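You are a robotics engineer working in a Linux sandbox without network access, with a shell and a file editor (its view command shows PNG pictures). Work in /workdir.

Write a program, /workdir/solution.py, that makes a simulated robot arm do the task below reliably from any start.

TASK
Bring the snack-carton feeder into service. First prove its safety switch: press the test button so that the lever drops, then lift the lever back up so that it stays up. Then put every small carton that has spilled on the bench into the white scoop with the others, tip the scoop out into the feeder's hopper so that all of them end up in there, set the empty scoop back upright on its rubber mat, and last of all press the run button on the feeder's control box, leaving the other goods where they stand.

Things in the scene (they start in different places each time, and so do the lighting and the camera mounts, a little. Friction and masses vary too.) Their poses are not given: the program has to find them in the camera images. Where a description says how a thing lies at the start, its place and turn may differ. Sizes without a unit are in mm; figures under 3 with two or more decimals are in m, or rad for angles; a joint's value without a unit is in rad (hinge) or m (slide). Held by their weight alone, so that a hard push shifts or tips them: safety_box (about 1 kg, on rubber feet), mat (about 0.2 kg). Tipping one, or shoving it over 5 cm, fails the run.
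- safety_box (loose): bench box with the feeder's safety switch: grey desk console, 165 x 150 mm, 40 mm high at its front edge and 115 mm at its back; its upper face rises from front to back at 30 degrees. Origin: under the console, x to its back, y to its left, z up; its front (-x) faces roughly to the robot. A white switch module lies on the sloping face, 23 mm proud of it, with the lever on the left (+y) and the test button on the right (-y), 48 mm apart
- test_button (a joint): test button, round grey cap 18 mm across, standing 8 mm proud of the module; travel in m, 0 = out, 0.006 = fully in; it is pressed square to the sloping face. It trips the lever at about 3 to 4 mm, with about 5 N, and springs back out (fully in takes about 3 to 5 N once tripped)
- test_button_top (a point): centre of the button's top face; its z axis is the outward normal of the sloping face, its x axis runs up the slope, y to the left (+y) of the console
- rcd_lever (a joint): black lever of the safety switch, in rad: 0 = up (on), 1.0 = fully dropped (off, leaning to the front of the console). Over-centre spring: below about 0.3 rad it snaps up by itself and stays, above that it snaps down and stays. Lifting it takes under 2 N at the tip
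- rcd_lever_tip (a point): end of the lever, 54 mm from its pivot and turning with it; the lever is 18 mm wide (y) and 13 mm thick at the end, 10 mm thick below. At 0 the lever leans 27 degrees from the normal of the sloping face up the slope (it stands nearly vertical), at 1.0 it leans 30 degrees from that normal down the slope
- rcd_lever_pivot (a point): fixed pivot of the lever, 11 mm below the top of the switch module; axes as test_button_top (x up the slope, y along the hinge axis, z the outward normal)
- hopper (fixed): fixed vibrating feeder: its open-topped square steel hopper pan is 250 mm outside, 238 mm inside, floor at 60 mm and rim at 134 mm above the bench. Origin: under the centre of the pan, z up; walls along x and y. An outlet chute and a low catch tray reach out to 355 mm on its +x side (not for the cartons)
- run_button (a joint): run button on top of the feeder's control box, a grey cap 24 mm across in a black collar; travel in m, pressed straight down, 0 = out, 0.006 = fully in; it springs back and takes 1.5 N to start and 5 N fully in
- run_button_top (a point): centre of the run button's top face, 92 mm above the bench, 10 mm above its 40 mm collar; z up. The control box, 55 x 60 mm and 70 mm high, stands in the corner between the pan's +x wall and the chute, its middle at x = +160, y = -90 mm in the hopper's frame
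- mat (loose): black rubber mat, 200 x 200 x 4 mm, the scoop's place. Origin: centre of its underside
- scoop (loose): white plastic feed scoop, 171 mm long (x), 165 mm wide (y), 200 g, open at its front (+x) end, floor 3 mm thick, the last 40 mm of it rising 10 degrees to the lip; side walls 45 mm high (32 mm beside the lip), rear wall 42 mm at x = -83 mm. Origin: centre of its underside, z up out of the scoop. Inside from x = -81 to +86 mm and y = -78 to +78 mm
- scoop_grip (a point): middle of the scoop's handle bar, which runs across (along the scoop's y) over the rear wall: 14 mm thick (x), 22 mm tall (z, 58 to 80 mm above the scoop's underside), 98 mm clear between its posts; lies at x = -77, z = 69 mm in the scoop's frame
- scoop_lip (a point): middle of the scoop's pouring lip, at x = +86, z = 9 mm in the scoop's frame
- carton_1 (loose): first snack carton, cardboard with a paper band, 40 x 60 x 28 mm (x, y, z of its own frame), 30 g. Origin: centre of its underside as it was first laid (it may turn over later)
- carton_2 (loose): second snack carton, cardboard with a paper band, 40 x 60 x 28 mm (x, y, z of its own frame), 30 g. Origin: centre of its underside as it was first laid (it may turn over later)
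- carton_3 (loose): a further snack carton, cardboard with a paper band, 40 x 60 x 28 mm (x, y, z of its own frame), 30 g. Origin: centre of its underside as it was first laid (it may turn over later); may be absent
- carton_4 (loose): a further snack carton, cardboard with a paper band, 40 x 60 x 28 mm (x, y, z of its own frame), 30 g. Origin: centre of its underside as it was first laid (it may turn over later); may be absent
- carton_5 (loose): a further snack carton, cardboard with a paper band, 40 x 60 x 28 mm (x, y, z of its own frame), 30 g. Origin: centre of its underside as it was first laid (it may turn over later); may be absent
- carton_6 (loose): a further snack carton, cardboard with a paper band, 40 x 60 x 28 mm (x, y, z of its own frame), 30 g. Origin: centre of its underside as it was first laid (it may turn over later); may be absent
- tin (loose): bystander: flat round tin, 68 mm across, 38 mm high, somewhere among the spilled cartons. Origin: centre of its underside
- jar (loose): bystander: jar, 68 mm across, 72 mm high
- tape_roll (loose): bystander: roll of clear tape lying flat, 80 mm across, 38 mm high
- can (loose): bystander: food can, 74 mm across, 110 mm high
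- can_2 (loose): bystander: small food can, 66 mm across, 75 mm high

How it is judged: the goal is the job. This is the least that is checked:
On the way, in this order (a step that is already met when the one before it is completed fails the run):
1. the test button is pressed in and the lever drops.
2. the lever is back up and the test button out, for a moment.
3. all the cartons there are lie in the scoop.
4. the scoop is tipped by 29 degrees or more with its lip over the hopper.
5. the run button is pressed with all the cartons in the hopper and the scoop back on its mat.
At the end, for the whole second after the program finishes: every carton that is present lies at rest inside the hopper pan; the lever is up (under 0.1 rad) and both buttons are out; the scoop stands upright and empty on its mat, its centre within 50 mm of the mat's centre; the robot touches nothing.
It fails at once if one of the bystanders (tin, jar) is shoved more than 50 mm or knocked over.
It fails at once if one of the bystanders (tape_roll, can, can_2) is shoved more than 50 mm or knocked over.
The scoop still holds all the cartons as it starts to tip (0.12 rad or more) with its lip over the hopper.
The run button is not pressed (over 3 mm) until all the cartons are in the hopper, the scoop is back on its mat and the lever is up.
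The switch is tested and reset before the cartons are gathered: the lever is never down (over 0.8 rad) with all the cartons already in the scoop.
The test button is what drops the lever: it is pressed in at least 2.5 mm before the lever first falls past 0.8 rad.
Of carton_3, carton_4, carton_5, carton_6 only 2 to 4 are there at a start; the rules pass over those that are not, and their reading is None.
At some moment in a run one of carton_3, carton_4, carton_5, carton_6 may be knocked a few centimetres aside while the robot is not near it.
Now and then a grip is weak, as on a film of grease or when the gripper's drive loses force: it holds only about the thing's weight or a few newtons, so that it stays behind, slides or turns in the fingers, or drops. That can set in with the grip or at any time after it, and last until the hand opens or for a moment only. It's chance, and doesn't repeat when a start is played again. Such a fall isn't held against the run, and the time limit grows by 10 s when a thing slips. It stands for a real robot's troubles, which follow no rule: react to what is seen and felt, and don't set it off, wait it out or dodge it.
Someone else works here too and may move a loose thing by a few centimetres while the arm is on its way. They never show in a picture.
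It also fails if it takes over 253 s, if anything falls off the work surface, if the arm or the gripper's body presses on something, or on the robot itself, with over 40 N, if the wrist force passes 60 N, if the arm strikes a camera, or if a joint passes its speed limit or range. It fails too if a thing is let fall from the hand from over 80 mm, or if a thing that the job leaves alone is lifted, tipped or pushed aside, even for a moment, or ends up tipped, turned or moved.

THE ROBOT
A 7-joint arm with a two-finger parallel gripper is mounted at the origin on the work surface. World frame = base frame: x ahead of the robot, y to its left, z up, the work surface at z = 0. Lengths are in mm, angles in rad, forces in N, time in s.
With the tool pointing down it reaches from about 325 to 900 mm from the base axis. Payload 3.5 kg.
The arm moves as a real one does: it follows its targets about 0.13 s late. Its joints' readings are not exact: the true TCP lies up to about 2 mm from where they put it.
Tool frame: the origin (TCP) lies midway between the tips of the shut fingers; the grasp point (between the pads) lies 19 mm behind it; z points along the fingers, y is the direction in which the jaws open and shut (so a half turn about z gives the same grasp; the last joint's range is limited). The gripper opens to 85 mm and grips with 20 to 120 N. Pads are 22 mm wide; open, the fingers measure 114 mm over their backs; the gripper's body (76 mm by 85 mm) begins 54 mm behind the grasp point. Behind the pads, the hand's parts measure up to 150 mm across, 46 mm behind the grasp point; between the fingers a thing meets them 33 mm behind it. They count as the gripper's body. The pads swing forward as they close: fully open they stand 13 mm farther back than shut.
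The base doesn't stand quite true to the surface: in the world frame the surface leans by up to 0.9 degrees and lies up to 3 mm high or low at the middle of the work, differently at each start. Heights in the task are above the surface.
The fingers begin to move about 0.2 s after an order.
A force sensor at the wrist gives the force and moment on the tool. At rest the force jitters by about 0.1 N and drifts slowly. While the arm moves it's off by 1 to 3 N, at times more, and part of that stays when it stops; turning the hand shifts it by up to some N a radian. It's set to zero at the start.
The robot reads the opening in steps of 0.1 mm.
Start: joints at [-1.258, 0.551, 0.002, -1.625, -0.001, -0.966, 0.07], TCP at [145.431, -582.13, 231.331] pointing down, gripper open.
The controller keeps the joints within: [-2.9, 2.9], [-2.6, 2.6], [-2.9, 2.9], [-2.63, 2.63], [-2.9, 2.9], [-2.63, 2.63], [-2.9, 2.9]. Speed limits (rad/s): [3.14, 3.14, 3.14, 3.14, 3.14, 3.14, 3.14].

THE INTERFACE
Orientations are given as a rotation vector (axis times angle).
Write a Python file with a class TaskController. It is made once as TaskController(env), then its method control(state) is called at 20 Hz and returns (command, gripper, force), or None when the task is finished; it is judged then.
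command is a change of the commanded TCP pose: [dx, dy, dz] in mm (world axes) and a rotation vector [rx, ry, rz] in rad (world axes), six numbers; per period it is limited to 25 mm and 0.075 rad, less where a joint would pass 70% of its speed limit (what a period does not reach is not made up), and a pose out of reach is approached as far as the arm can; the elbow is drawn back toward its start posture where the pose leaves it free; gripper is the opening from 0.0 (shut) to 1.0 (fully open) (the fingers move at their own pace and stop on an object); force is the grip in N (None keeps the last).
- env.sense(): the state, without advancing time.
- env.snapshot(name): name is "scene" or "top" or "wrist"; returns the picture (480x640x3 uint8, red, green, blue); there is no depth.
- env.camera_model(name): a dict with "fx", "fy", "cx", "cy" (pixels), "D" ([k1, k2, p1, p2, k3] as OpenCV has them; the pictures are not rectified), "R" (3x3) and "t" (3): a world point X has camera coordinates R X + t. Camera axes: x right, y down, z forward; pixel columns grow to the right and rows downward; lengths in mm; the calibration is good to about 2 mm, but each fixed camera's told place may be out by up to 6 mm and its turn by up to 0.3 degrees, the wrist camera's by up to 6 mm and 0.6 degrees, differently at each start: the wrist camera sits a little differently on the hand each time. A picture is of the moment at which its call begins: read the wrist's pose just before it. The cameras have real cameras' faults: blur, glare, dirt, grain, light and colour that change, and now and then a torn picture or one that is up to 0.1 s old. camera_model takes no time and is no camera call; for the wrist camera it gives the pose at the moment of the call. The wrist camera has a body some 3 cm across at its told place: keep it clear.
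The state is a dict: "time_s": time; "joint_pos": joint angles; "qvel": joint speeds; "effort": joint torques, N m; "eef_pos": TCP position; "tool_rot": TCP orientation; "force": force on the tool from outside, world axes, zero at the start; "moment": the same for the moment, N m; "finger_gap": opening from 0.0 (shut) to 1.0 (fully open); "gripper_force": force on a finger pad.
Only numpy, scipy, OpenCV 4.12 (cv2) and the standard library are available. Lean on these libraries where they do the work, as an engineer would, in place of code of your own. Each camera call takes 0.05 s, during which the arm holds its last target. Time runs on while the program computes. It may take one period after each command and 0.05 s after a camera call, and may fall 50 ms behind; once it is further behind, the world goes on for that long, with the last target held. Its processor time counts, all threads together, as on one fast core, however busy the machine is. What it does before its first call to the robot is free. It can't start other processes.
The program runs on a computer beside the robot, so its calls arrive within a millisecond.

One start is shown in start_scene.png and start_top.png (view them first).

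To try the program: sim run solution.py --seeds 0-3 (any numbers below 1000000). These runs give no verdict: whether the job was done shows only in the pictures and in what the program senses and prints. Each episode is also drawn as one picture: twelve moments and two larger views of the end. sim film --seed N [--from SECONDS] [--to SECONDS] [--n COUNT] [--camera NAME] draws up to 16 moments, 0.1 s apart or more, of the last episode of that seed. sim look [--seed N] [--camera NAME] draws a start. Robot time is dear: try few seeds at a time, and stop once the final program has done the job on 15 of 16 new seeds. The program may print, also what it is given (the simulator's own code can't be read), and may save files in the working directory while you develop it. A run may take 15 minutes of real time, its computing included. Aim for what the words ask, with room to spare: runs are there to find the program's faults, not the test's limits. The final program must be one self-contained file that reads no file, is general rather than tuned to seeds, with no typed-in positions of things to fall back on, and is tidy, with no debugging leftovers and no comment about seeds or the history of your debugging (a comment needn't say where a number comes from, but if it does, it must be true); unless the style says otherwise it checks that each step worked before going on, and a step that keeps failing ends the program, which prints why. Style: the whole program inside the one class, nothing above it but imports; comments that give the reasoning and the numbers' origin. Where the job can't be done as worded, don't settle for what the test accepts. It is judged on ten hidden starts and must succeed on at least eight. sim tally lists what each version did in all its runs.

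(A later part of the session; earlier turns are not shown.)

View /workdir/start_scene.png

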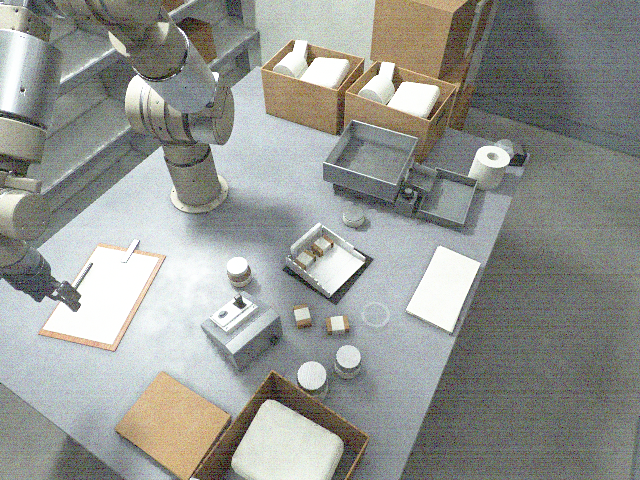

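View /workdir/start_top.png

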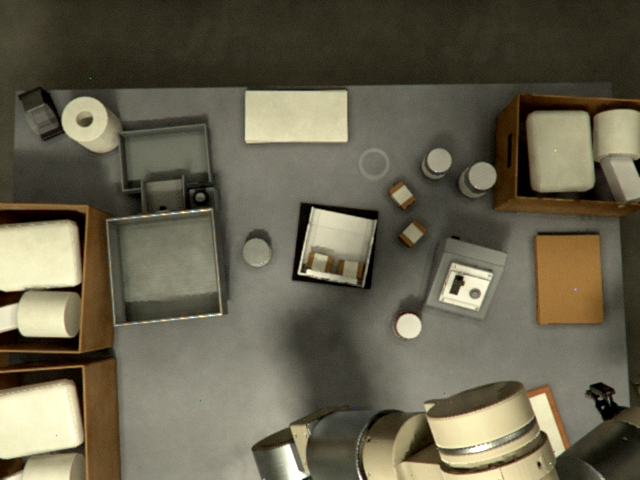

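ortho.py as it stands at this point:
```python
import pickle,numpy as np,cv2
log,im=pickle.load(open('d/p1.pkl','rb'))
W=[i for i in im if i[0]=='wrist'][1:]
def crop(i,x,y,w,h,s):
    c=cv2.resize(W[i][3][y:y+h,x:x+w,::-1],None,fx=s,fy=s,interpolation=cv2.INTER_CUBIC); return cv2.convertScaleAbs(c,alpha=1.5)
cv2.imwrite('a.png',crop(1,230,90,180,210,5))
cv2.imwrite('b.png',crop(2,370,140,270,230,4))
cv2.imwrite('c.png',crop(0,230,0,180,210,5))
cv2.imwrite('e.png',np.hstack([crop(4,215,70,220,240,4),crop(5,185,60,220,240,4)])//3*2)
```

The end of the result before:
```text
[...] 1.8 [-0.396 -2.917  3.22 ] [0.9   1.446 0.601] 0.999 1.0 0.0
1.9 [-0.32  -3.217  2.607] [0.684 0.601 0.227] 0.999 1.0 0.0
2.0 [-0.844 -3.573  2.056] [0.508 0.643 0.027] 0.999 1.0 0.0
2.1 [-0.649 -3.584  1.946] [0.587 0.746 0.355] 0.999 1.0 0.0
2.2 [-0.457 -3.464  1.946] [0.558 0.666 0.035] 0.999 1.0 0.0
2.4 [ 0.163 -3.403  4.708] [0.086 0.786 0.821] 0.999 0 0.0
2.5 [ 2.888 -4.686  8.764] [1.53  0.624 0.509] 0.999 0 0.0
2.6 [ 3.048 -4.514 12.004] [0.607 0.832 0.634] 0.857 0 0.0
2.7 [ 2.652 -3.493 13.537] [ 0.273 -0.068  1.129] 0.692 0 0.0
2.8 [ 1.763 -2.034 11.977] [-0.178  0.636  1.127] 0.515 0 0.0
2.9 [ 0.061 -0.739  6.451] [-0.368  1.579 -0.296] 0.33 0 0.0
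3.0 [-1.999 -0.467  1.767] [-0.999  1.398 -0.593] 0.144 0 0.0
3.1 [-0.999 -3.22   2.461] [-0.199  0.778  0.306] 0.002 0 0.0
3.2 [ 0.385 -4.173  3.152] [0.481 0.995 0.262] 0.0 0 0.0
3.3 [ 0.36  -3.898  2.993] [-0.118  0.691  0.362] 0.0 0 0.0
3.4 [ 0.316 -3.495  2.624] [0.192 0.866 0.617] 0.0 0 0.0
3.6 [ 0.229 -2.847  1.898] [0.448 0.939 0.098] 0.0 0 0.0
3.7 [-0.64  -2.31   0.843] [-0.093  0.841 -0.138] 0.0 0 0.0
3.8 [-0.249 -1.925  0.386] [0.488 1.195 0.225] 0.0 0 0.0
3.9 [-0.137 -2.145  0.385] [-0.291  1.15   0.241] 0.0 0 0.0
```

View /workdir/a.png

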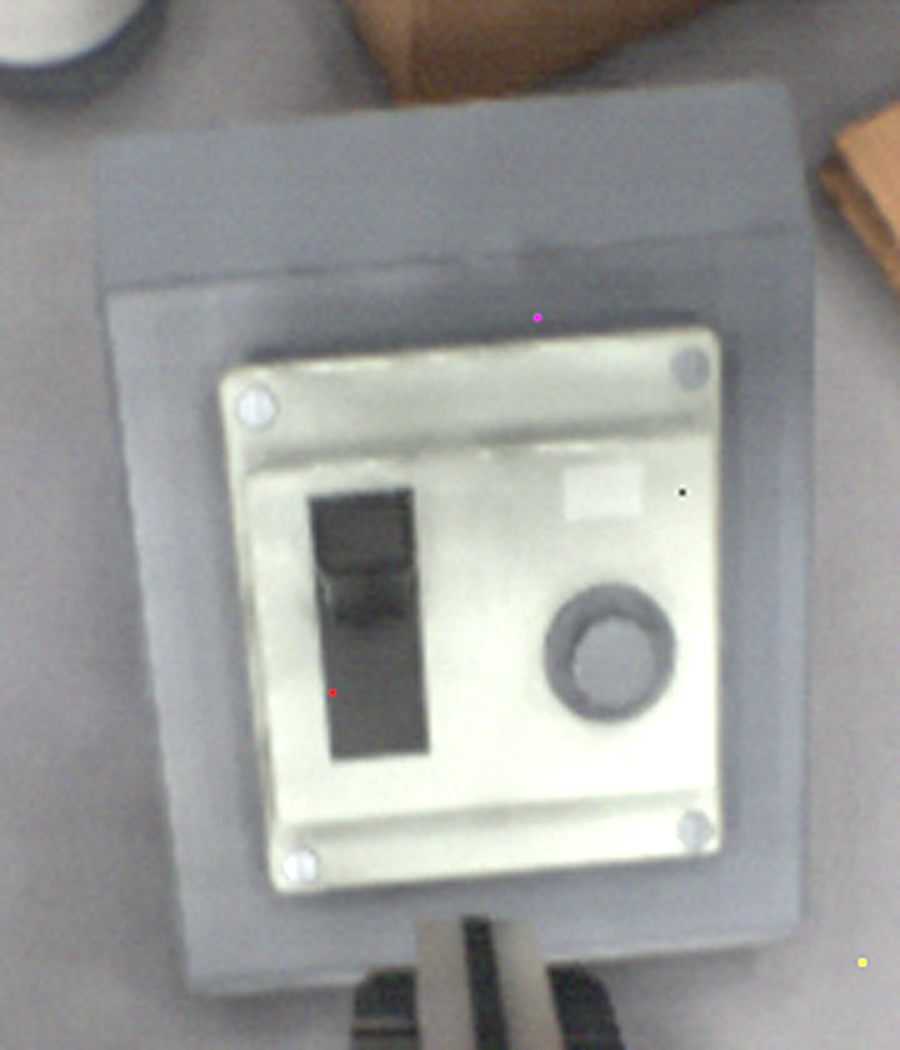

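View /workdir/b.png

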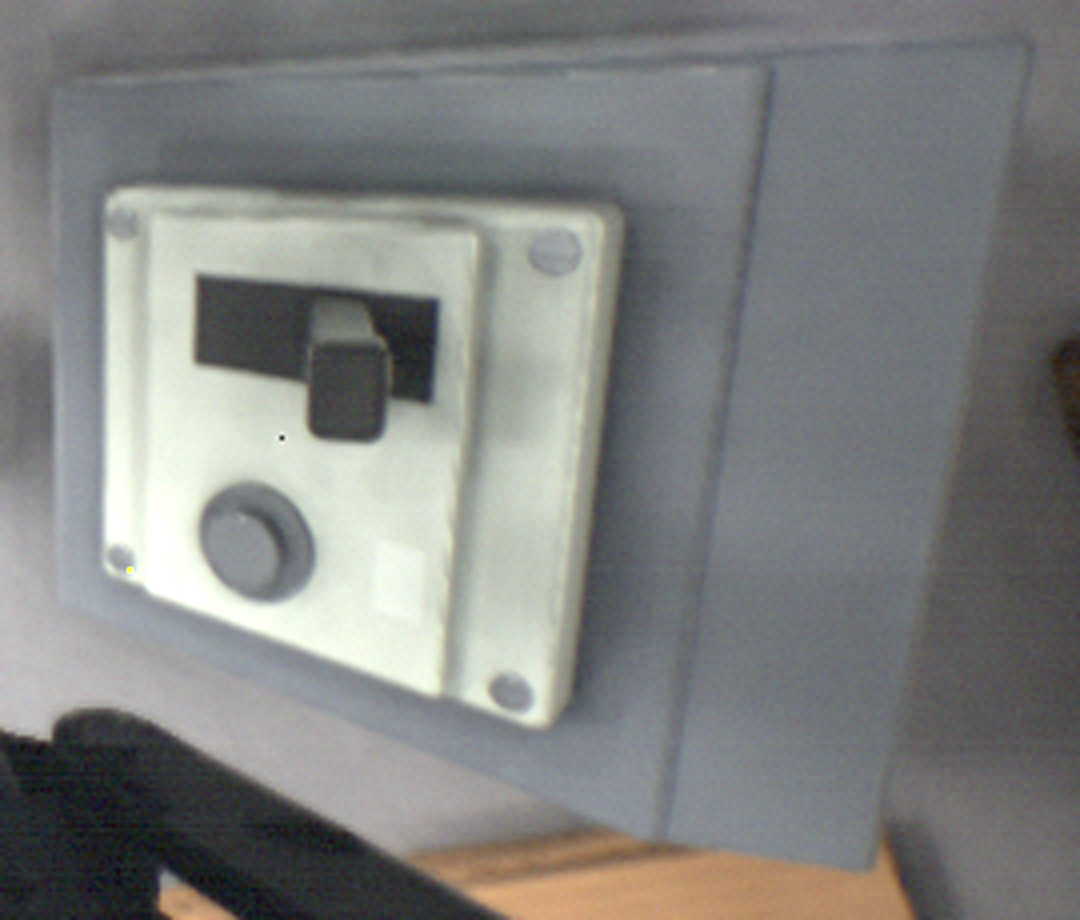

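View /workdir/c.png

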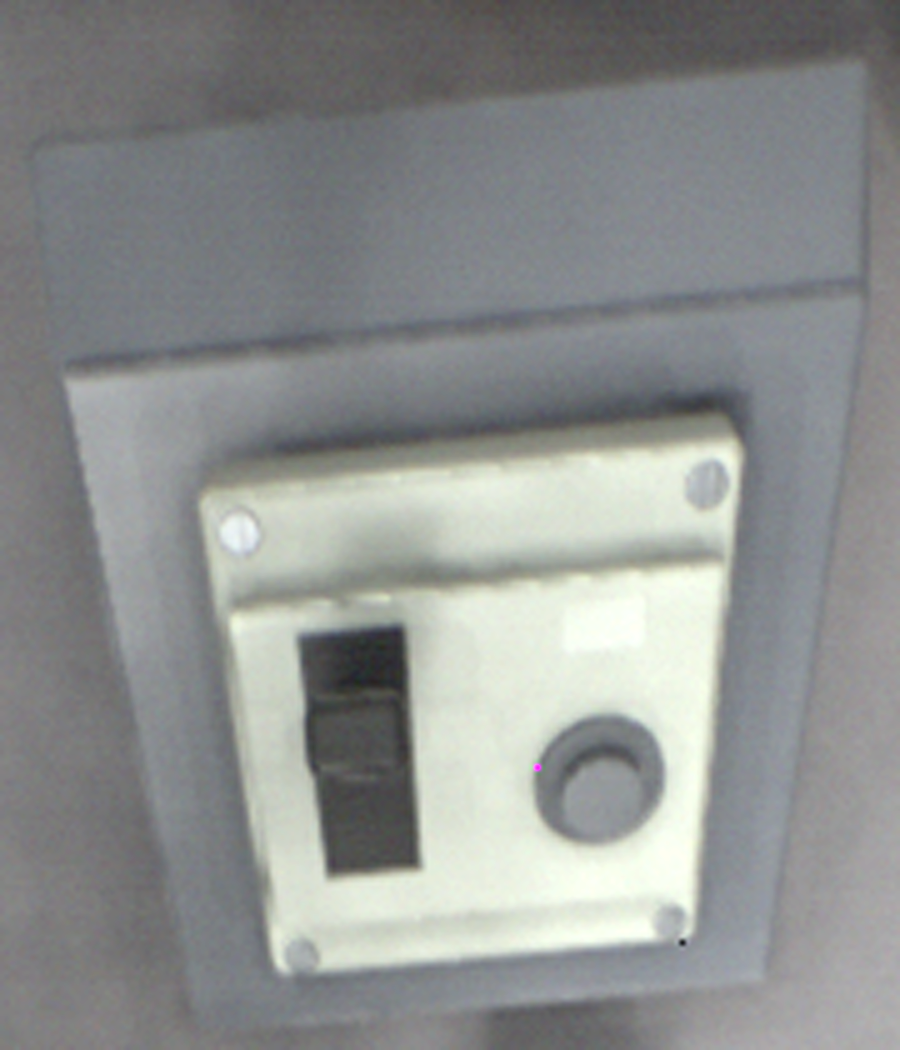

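```bash
cd /workdir; cat > tri.py <<'E'
import pickle,numpy as np,cv2
from scipy.optimize import least_squares
from scipy.spatial.transform import Rotation as Rot
np.set_printoptions(precision=1,suppress=True,linewidth=150)
log,im=pickle.load(open('d/p1.pkl','rb'))
W=[i for i in im if i[0]=='wrist'][1:]
V=[(1,230,90,5),(2,370,140,4),(0,230,0,5)]
pts=dict(slotUL=[(308,494),(439,297),(298,634)],slotUR=[(414,487),(433,405),(405,624)],slotDL=[(331,760),(196,273),(328,877)],slotDR=[(430,753),(194,363),(422,869)],
collar=[(610,652),(257,541),(599,779)],cap=[(613,660),(243,546),(602,797)],scUL=[(256,407),(554,251),(238,531)],scUR=[(691,368),(511,690),(707,483)],scDL=[(299,865),(122,221),(301,956)],scDR=[(694,830),(120,557),(670,921)],
plUL=[(219,372),(612,207),(198,494)],plUR=[(720,324),(553,731),(741,437)],plDL=[(273,894),(104,189),(273,978)],plDR=[(721,853),(104,572),(695,940)],
modUL=[(246,472),(478,230),(232,612)],modUR=[(712,433),(440,696),(722,565)],modDL=[(283,825),(150,213),(283,928)],modDR=[(715,789),(145,590),(693,893)],
backL=[(93,143),(1030,40),(29,146)],backR=[(787,78),(872,872),(866,59)],ridgeL=[(106,293),(770,64),(66,374)],ridgeR=[(815,226),(662,836),(864,290)],frL=[(190,995),(53,85),(197,1030)],frR=[(800,935),(58,598),(765,978)],
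tip=[(362,535),(347,392),(352,735)])
N=list(pts)
def res(x):
    r=[x[:3]/4,x[3:6]/.006]
    for k,(i,x0,y0,s) in enumerate(V):
        m=W[i][1]; X=x[6:].reshape(-1,3)@m['R'].T+m['t']; X=Rot.from_rotvec(x[3:6]).apply(X)+x[:3]
        uv=X[:,:2]/X[:,2:]*[m['fx'],m['fy']]+[m['cx'],m['cy']]
        o=(np.array([pts[n][k] for n in N])+.5)/s-.5+[x0,y0]; r.append((uv-o).ravel()*2)
    return np.concatenate(r)
s=least_squares(res,np.r_[np.zeros(6),np.tile([465,-363,100],len(N))],loss='soft_l1'); print(s.x[:3],s.x[3:6]*57.3,np.std(s.fun)/2)
P=dict(zip(N,s.x[6:].reshape(-1,3)))
y=sum(P[a+'L']-P[a+'R'] for a in['back','ridge','fr','scU','scD']); yaw=np.arctan2(y[1],y[0])-np.pi/2
o=(P['backL']+P['backR']+P['frL']+P['frR'])/4;o[2]=0;print(o,yaw*57.3)
R=Rot.from_euler('z',yaw);S=R*Rot.from_euler('y',-np.pi/6)
for n in N: print(n,R.inv().apply(P[n]-o),S.inv().apply(P[n]-P['collar']))
E
python3 tri.py
```

View /workdir/e.png

```text
[-4.3  1.9 -2.7] [-0.4  0.  -0.8] 0.32477279827960215
[ 479.8 -387.7    0. ] -24.438277493148945
slotUL [  2.6  33.7 116.6] [34.3 57.4 -0.6]
slotUR [  2.6  13.4 116.3] [34.1 37.1 -0.9]
slotDL [-41.5  33.7  92.3] [-16.1  57.4   0.4]
slotDR [-41.7  13.6  91.6] [-16.7  37.3  -0.1]
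collar [-27.4 -23.7 100. ] [0. 0. 0.]
cap [-30.4 -23.2 105. ] [-0.1  0.5  5.8]
scUL [ 19.6  42.4 118.7] [50.  66.1 -7.3]
scUR [ 20.  -42.8 117.2] [ 49.6 -19.1  -8.8]
scDL [-59.   42.7  75.3] [-39.7  66.4  -5.6]
scDR [-59.3 -42.2  74.2] [-40.6 -18.5  -6.4]
plUL [ 27.4  49.3 117.7] [ 56.3  73.  -12.1]
plUR [ 26.2 -48.  121.5] [ 57.1 -24.3  -8.2]
plDL [-63.7  49.5  70.5] [-46.3  73.2  -7.4]
plDR [-64.1 -48.2  71. ] [-46.3 -24.5  -6.8]
modUL [  7.7  45.6 116.6] [38.7 69.3 -3.2]
modUR [  6.9 -44.9 118.9] [ 39.2 -21.1  -0.8]
modDL [-51.9  45.3  82.4] [-30.   69.   -3.1]
modDR [-52.6 -45.5  84.1] [-29.8 -21.8  -1.2]
backL [ 80.8  72.2 112.5] [ 99.9  95.9 -43.3]
backR [ 80.5 -72.1 113.8] [100.3 -48.3 -42. ]
ridgeL [ 48.   71.1 113.5] [ 72.   94.8 -26. ]
ridgeR [ 48.3 -72.1 113.5] [ 72.3 -48.4 -26.2]
frL [-80.6  73.3  35.8] [-78.2  97.  -29. ]
frR [-80.6 -73.5  37.5] [-77.4 -49.8 -27.5]
tip [-15.5  24.1 145.2] [32.9 47.8 33.1]
```

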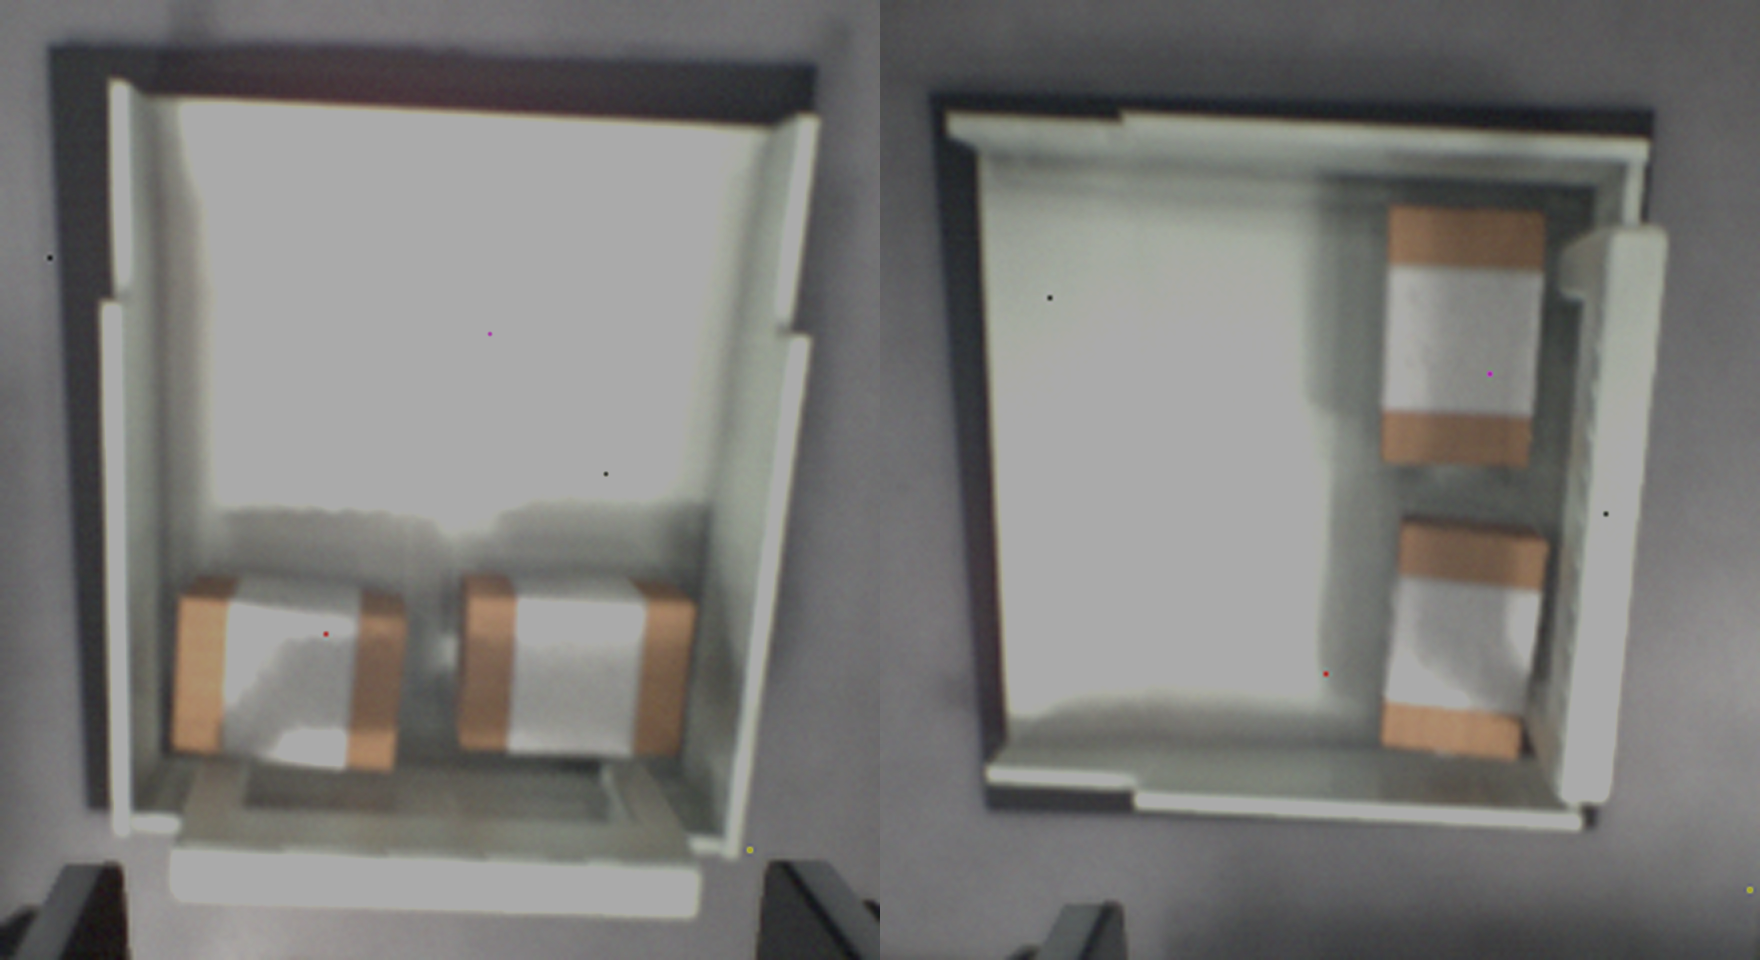

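```bash
cd /workdir; cat > probe2.py <<'E'
import numpy as np, pickle
class TaskController:
    def __init__(s,env): s.env=env
    def control(s,st):
        out={n:(s.env.camera_model(n),[s.env.snapshot(n) for _ in range(3)]) for n in ['top','scene']}
        k='%08d'%int(abs(out['top'][0]['t'][1])*1e4); print(k)
        pickle.dump(out,open(f'd/f_{k}.pkl','wb'))
E
sim run probe2.py --seeds 0-12 > o.txt; python3 - <<'E'
import re,os,pickle,numpy as np,cv2
t=open('o.txt').read()
for s,k in re.findall(r'seed (\d+): ran.*?printed:\s+(\d+)',t,re.S): os.rename(f'd/f_{k}.pkl',f'd/fix{s}.pkl')
D=[pickle.load(open(f'd/fix{s}.pkl','rb')) for s in range(13)]
for d in D: print([(np.round(-d[n][0]['R'].T@d[n][0]['t']),d[n][0]['D'][0]) for n in d])
w=[np.median(D[s]['scene'][1],0).astype('u1')[...,::-1] for s in [2,3,6,8,9,11]]
cv2.imwrite('scene.png',np.vstack([np.hstack(w[j*2:j*2+2]) for j in range(3)]))
E
head -8 o.txt
```

View /workdir/scene.png

```text
[(array([ 395.,  -59., 1521.]), np.float64(-0.0024)), (array([ 852., -699., 1100.]), np.float64(0.0))]
[(array([ 397.,  -35., 1541.]), np.float64(-0.0024)), (array([ 868., -711., 1060.]), np.float64(0.0))]
[(array([ 385.,  -35., 1544.]), np.float64(-0.0024)), (array([ 868., -695., 1082.]), np.float64(0.0))]
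[(array([ 379.,  -43., 1542.]), np.float64(-0.0024)), (array([ 854., -704., 1090.]), np.float64(0.0))]
[(array([ 392.,  -45., 1547.]), np.float64(-0.0024)), (array([ 878., -671., 1091.]), np.float64(0.0))]
[(array([ 388.,  -44., 1530.]), np.float64(-0.0024)), (array([ 858., -716., 1079.]), np.float64(0.0))]
[(array([ 431.,  -54., 1537.]), np.float64(-0.0024)), (array([ 865., -699., 1092.]), np.float64(0.0))]
[(array([ 363.,  -64., 1524.]), np.float64(-0.0024)), (array([ 839., -720., 1059.]), np.float64(0.0))]
[(array([ 417.,  -26., 1536.]), np.float64(-0.0024)), (array([ 891., -689., 1062.]), np.float64(0.0))]
[(array([ 403.,  -29., 1545.]), np.float64(-0.0024)), (array([ 870., -677., 1075.]), np.float64(0.0))]
[(array([ 430.,  -55., 1552.]), np.float64(-0.0024)), (array([ 866., -691., 1081.]), np.float64(0.0))]
[(array([ 375.,  -37., 1547.]), np.float64(-0.0024)), (array([ 840., -668., 1090.]), np.float64(0.0))]
[(array([ 382.,  -18., 1533.]), np.float64(-0.0024)), (array([ 847., -676., 1108.]), np.float64(0.0))]
seed 0: ran (1.6 s)
  peaks (forces smoothed over 0.04 s; joint_speed as a share of its limit): {'wrist_N': 0.18, 'joint_speed': 0.0}
  printed:
    05340165
seed 1: ran (1.6 s)
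  peaks (forces smoothed over 0.04 s; joint_speed as a share of its limit): {'wrist_N': 0.19, 'joint_speed': 0.0}
  printed:
    05304071
```

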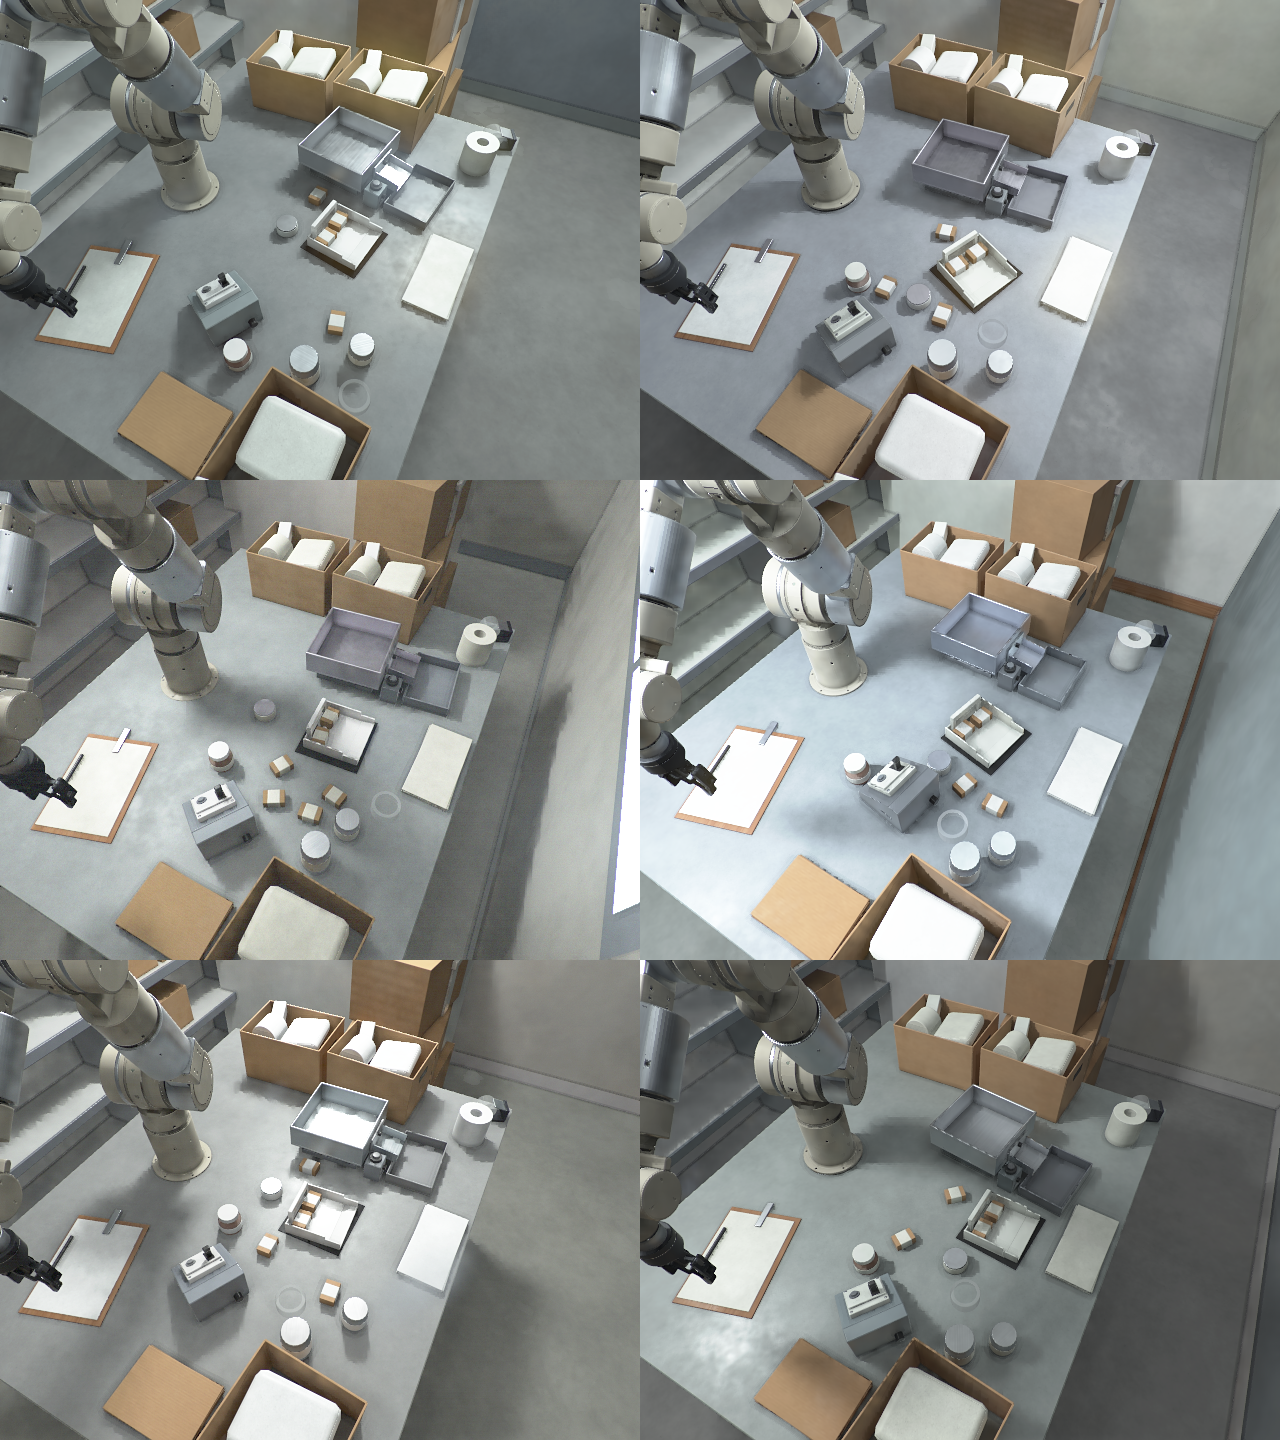

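```bash
cd /workdir; cat > ortho.py <<'E'
import pickle,numpy as np,cv2
from scipy.spatial.transform import Rotation as Rot
np.set_printoptions(precision=1,suppress=True)
log,im=pickle.load(open('d/p1.pkl','rb'))
W=[i for i in im if i[0]=='wrist'][1:]
def bp(m,u,v,z,fix=True):
    R,t=m['R'],m['t']
    if fix: d=Rot.from_rotvec(np.radians([-.4,0,-.8])).as_matrix(); R=d@R; t=d@t+[-4.3,1.9,-2.7]
    c=-R.T@t; d=R.T@[(u-m['cx'])/m['fx'],(v-m['cy'])/m['fy'],1]; return c+d*(z-c[2])/d[2]
f=lambda u,v,z: bp(W[4][1],(u+.5)/4-.5+215,(v+.5)/4-.5+70,z+4)
P=dict(fl=f(110,80,32),fr=f(818,116,32),sl=f(101,301,45),sr=f(810,337,45),rl=f(113,835,45),rr=f(738,858,45),hl=f(171,900,80),hr=f(698,918,80),hfl=f(171,850,80),lip=f(460,112,9),c1a=f(180,597,31),c1b=f(226,597,31),c1c=f(360,597,31),c1d=f(393,770,31),c2a=f(466,594,31),c2d=f(682,756,31),m1=f(48,45,0),m2=f(818,66,0),m3=f(87,808,0))
o=(P['fl']+P['fr']+P['rl']+P['rr'])/4; y=P['fl']-P['fr']+P['rl']-P['rr'];R=Rot.from_euler('z',np.arctan2(y[1],y[0])-np.pi/2);o[2]=4
print(o)
for k in P: print(k,R.inv().apply(P[k]-o))
f=lambda u,v,z: bp(W[6][1],u,v,z)
P=dict(a=f(210,83,134),b=f(441,100,134),c=f(216,307,134),d=f(404,314,134),btn=f(402,68,92))
o=(P['a']+P['b']+P['c']+P['d'])/4; y=P['a']-P['b']+P['c']-P['d'];R=Rot.from_euler('z',np.arctan2(y[1],y[0])-np.pi/2);o[2]=0
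for k in P: print(k,R.inv().apply(P[k]-o))
print(o,R.as_rotvec()*57)
T=im[0][1]
for z in (30,45):
  for uv in [(143,152),(236,155),(140,212),(234,216)]: print('tray',z,R.inv().apply(bp(T,*uv,z,False)-o))
for uv in [(116,238),(225,242),(110,346),(220,349)]: print('rim',R.inv().apply(bp(T,*uv,134,False)-o))
cv2.imwrite('a.png',np.hstack([cv2.resize(W[6][3][0:200,230:450,::-1],None,fx=4,fy=4,interpolation=2),cv2.resize(W[4][3][130:330,0:220,::-1],None,fx=4,fy=4,interpolation=2)]))
E
python3 ortho.py
```

View /workdir/a.png

```text
[622.8  55.    4. ]
fl [84.  80.5 32. ]
fr [ 83.9 -80.8  32. ]
sl [39.2 80.7 45. ]
sr [ 38.6 -80.8  45. ]
rl [-84.   81.2  45. ]
rr [-83.9 -80.9  45. ]
hl [-81.4  60.1  80. ]
hr [-81.1 -59.7  80. ]
hfl [-69.8  60.   80. ]
lip [84.8 -0.6  9. ]
c1a [-27.9  65.8  31. ]
c1b [-27.4  54.1  31. ]
c1c [-26.1  19.8  31. ]
c1d [-70.2   9.3  31. ]
c2a [-24.2  -7.3  31. ]
c2d [-63.4 -67.8  31. ]
m1 [ 96.2 103.    0. ]
m2 [100.  -91.3   0. ]
m3 [-98.1  99.6   0. ]
a [122.8 119.9 134. ]
b [ 120.6 -123.4  134. ]
c [-122.8  124.2  134. ]
d [-120.6 -120.7  134. ]
btn [157.1 -90.7  92. ]
[440.2 352.5   0. ] [ 0.   0.  -3.8]
tray 30 [351.7 124.5  30. ]
tray 30 [ 354.8 -112.6   30. ]
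tray 30 [197.4 120.6  30. ]
tray 30 [ 198.2 -117.2   30. ]
tray 45 [348.  119.4  45. ]
tray 45 [ 351.1 -115.4   45. ]
tray 45 [195.2 115.5  45. ]
tray 45 [ 196.1 -119.9   45. ]
rim [118.6 137.  134. ]
rim [ 121.1 -118.7  134. ]
rim [-132.   131.2  134. ]
rim [-126.9 -122.7  134. ]
```

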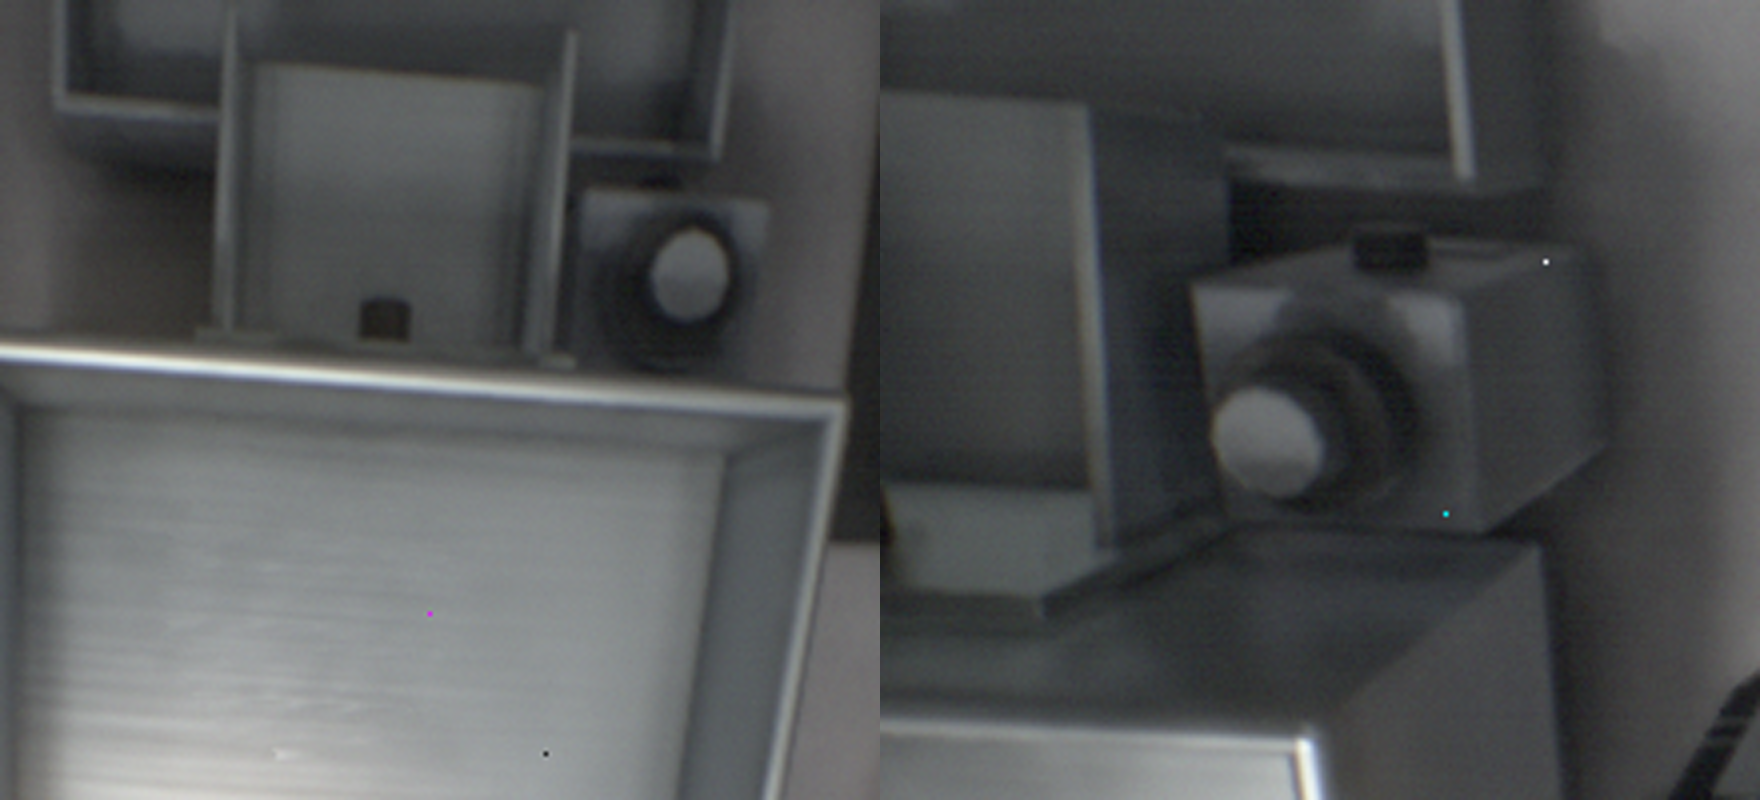

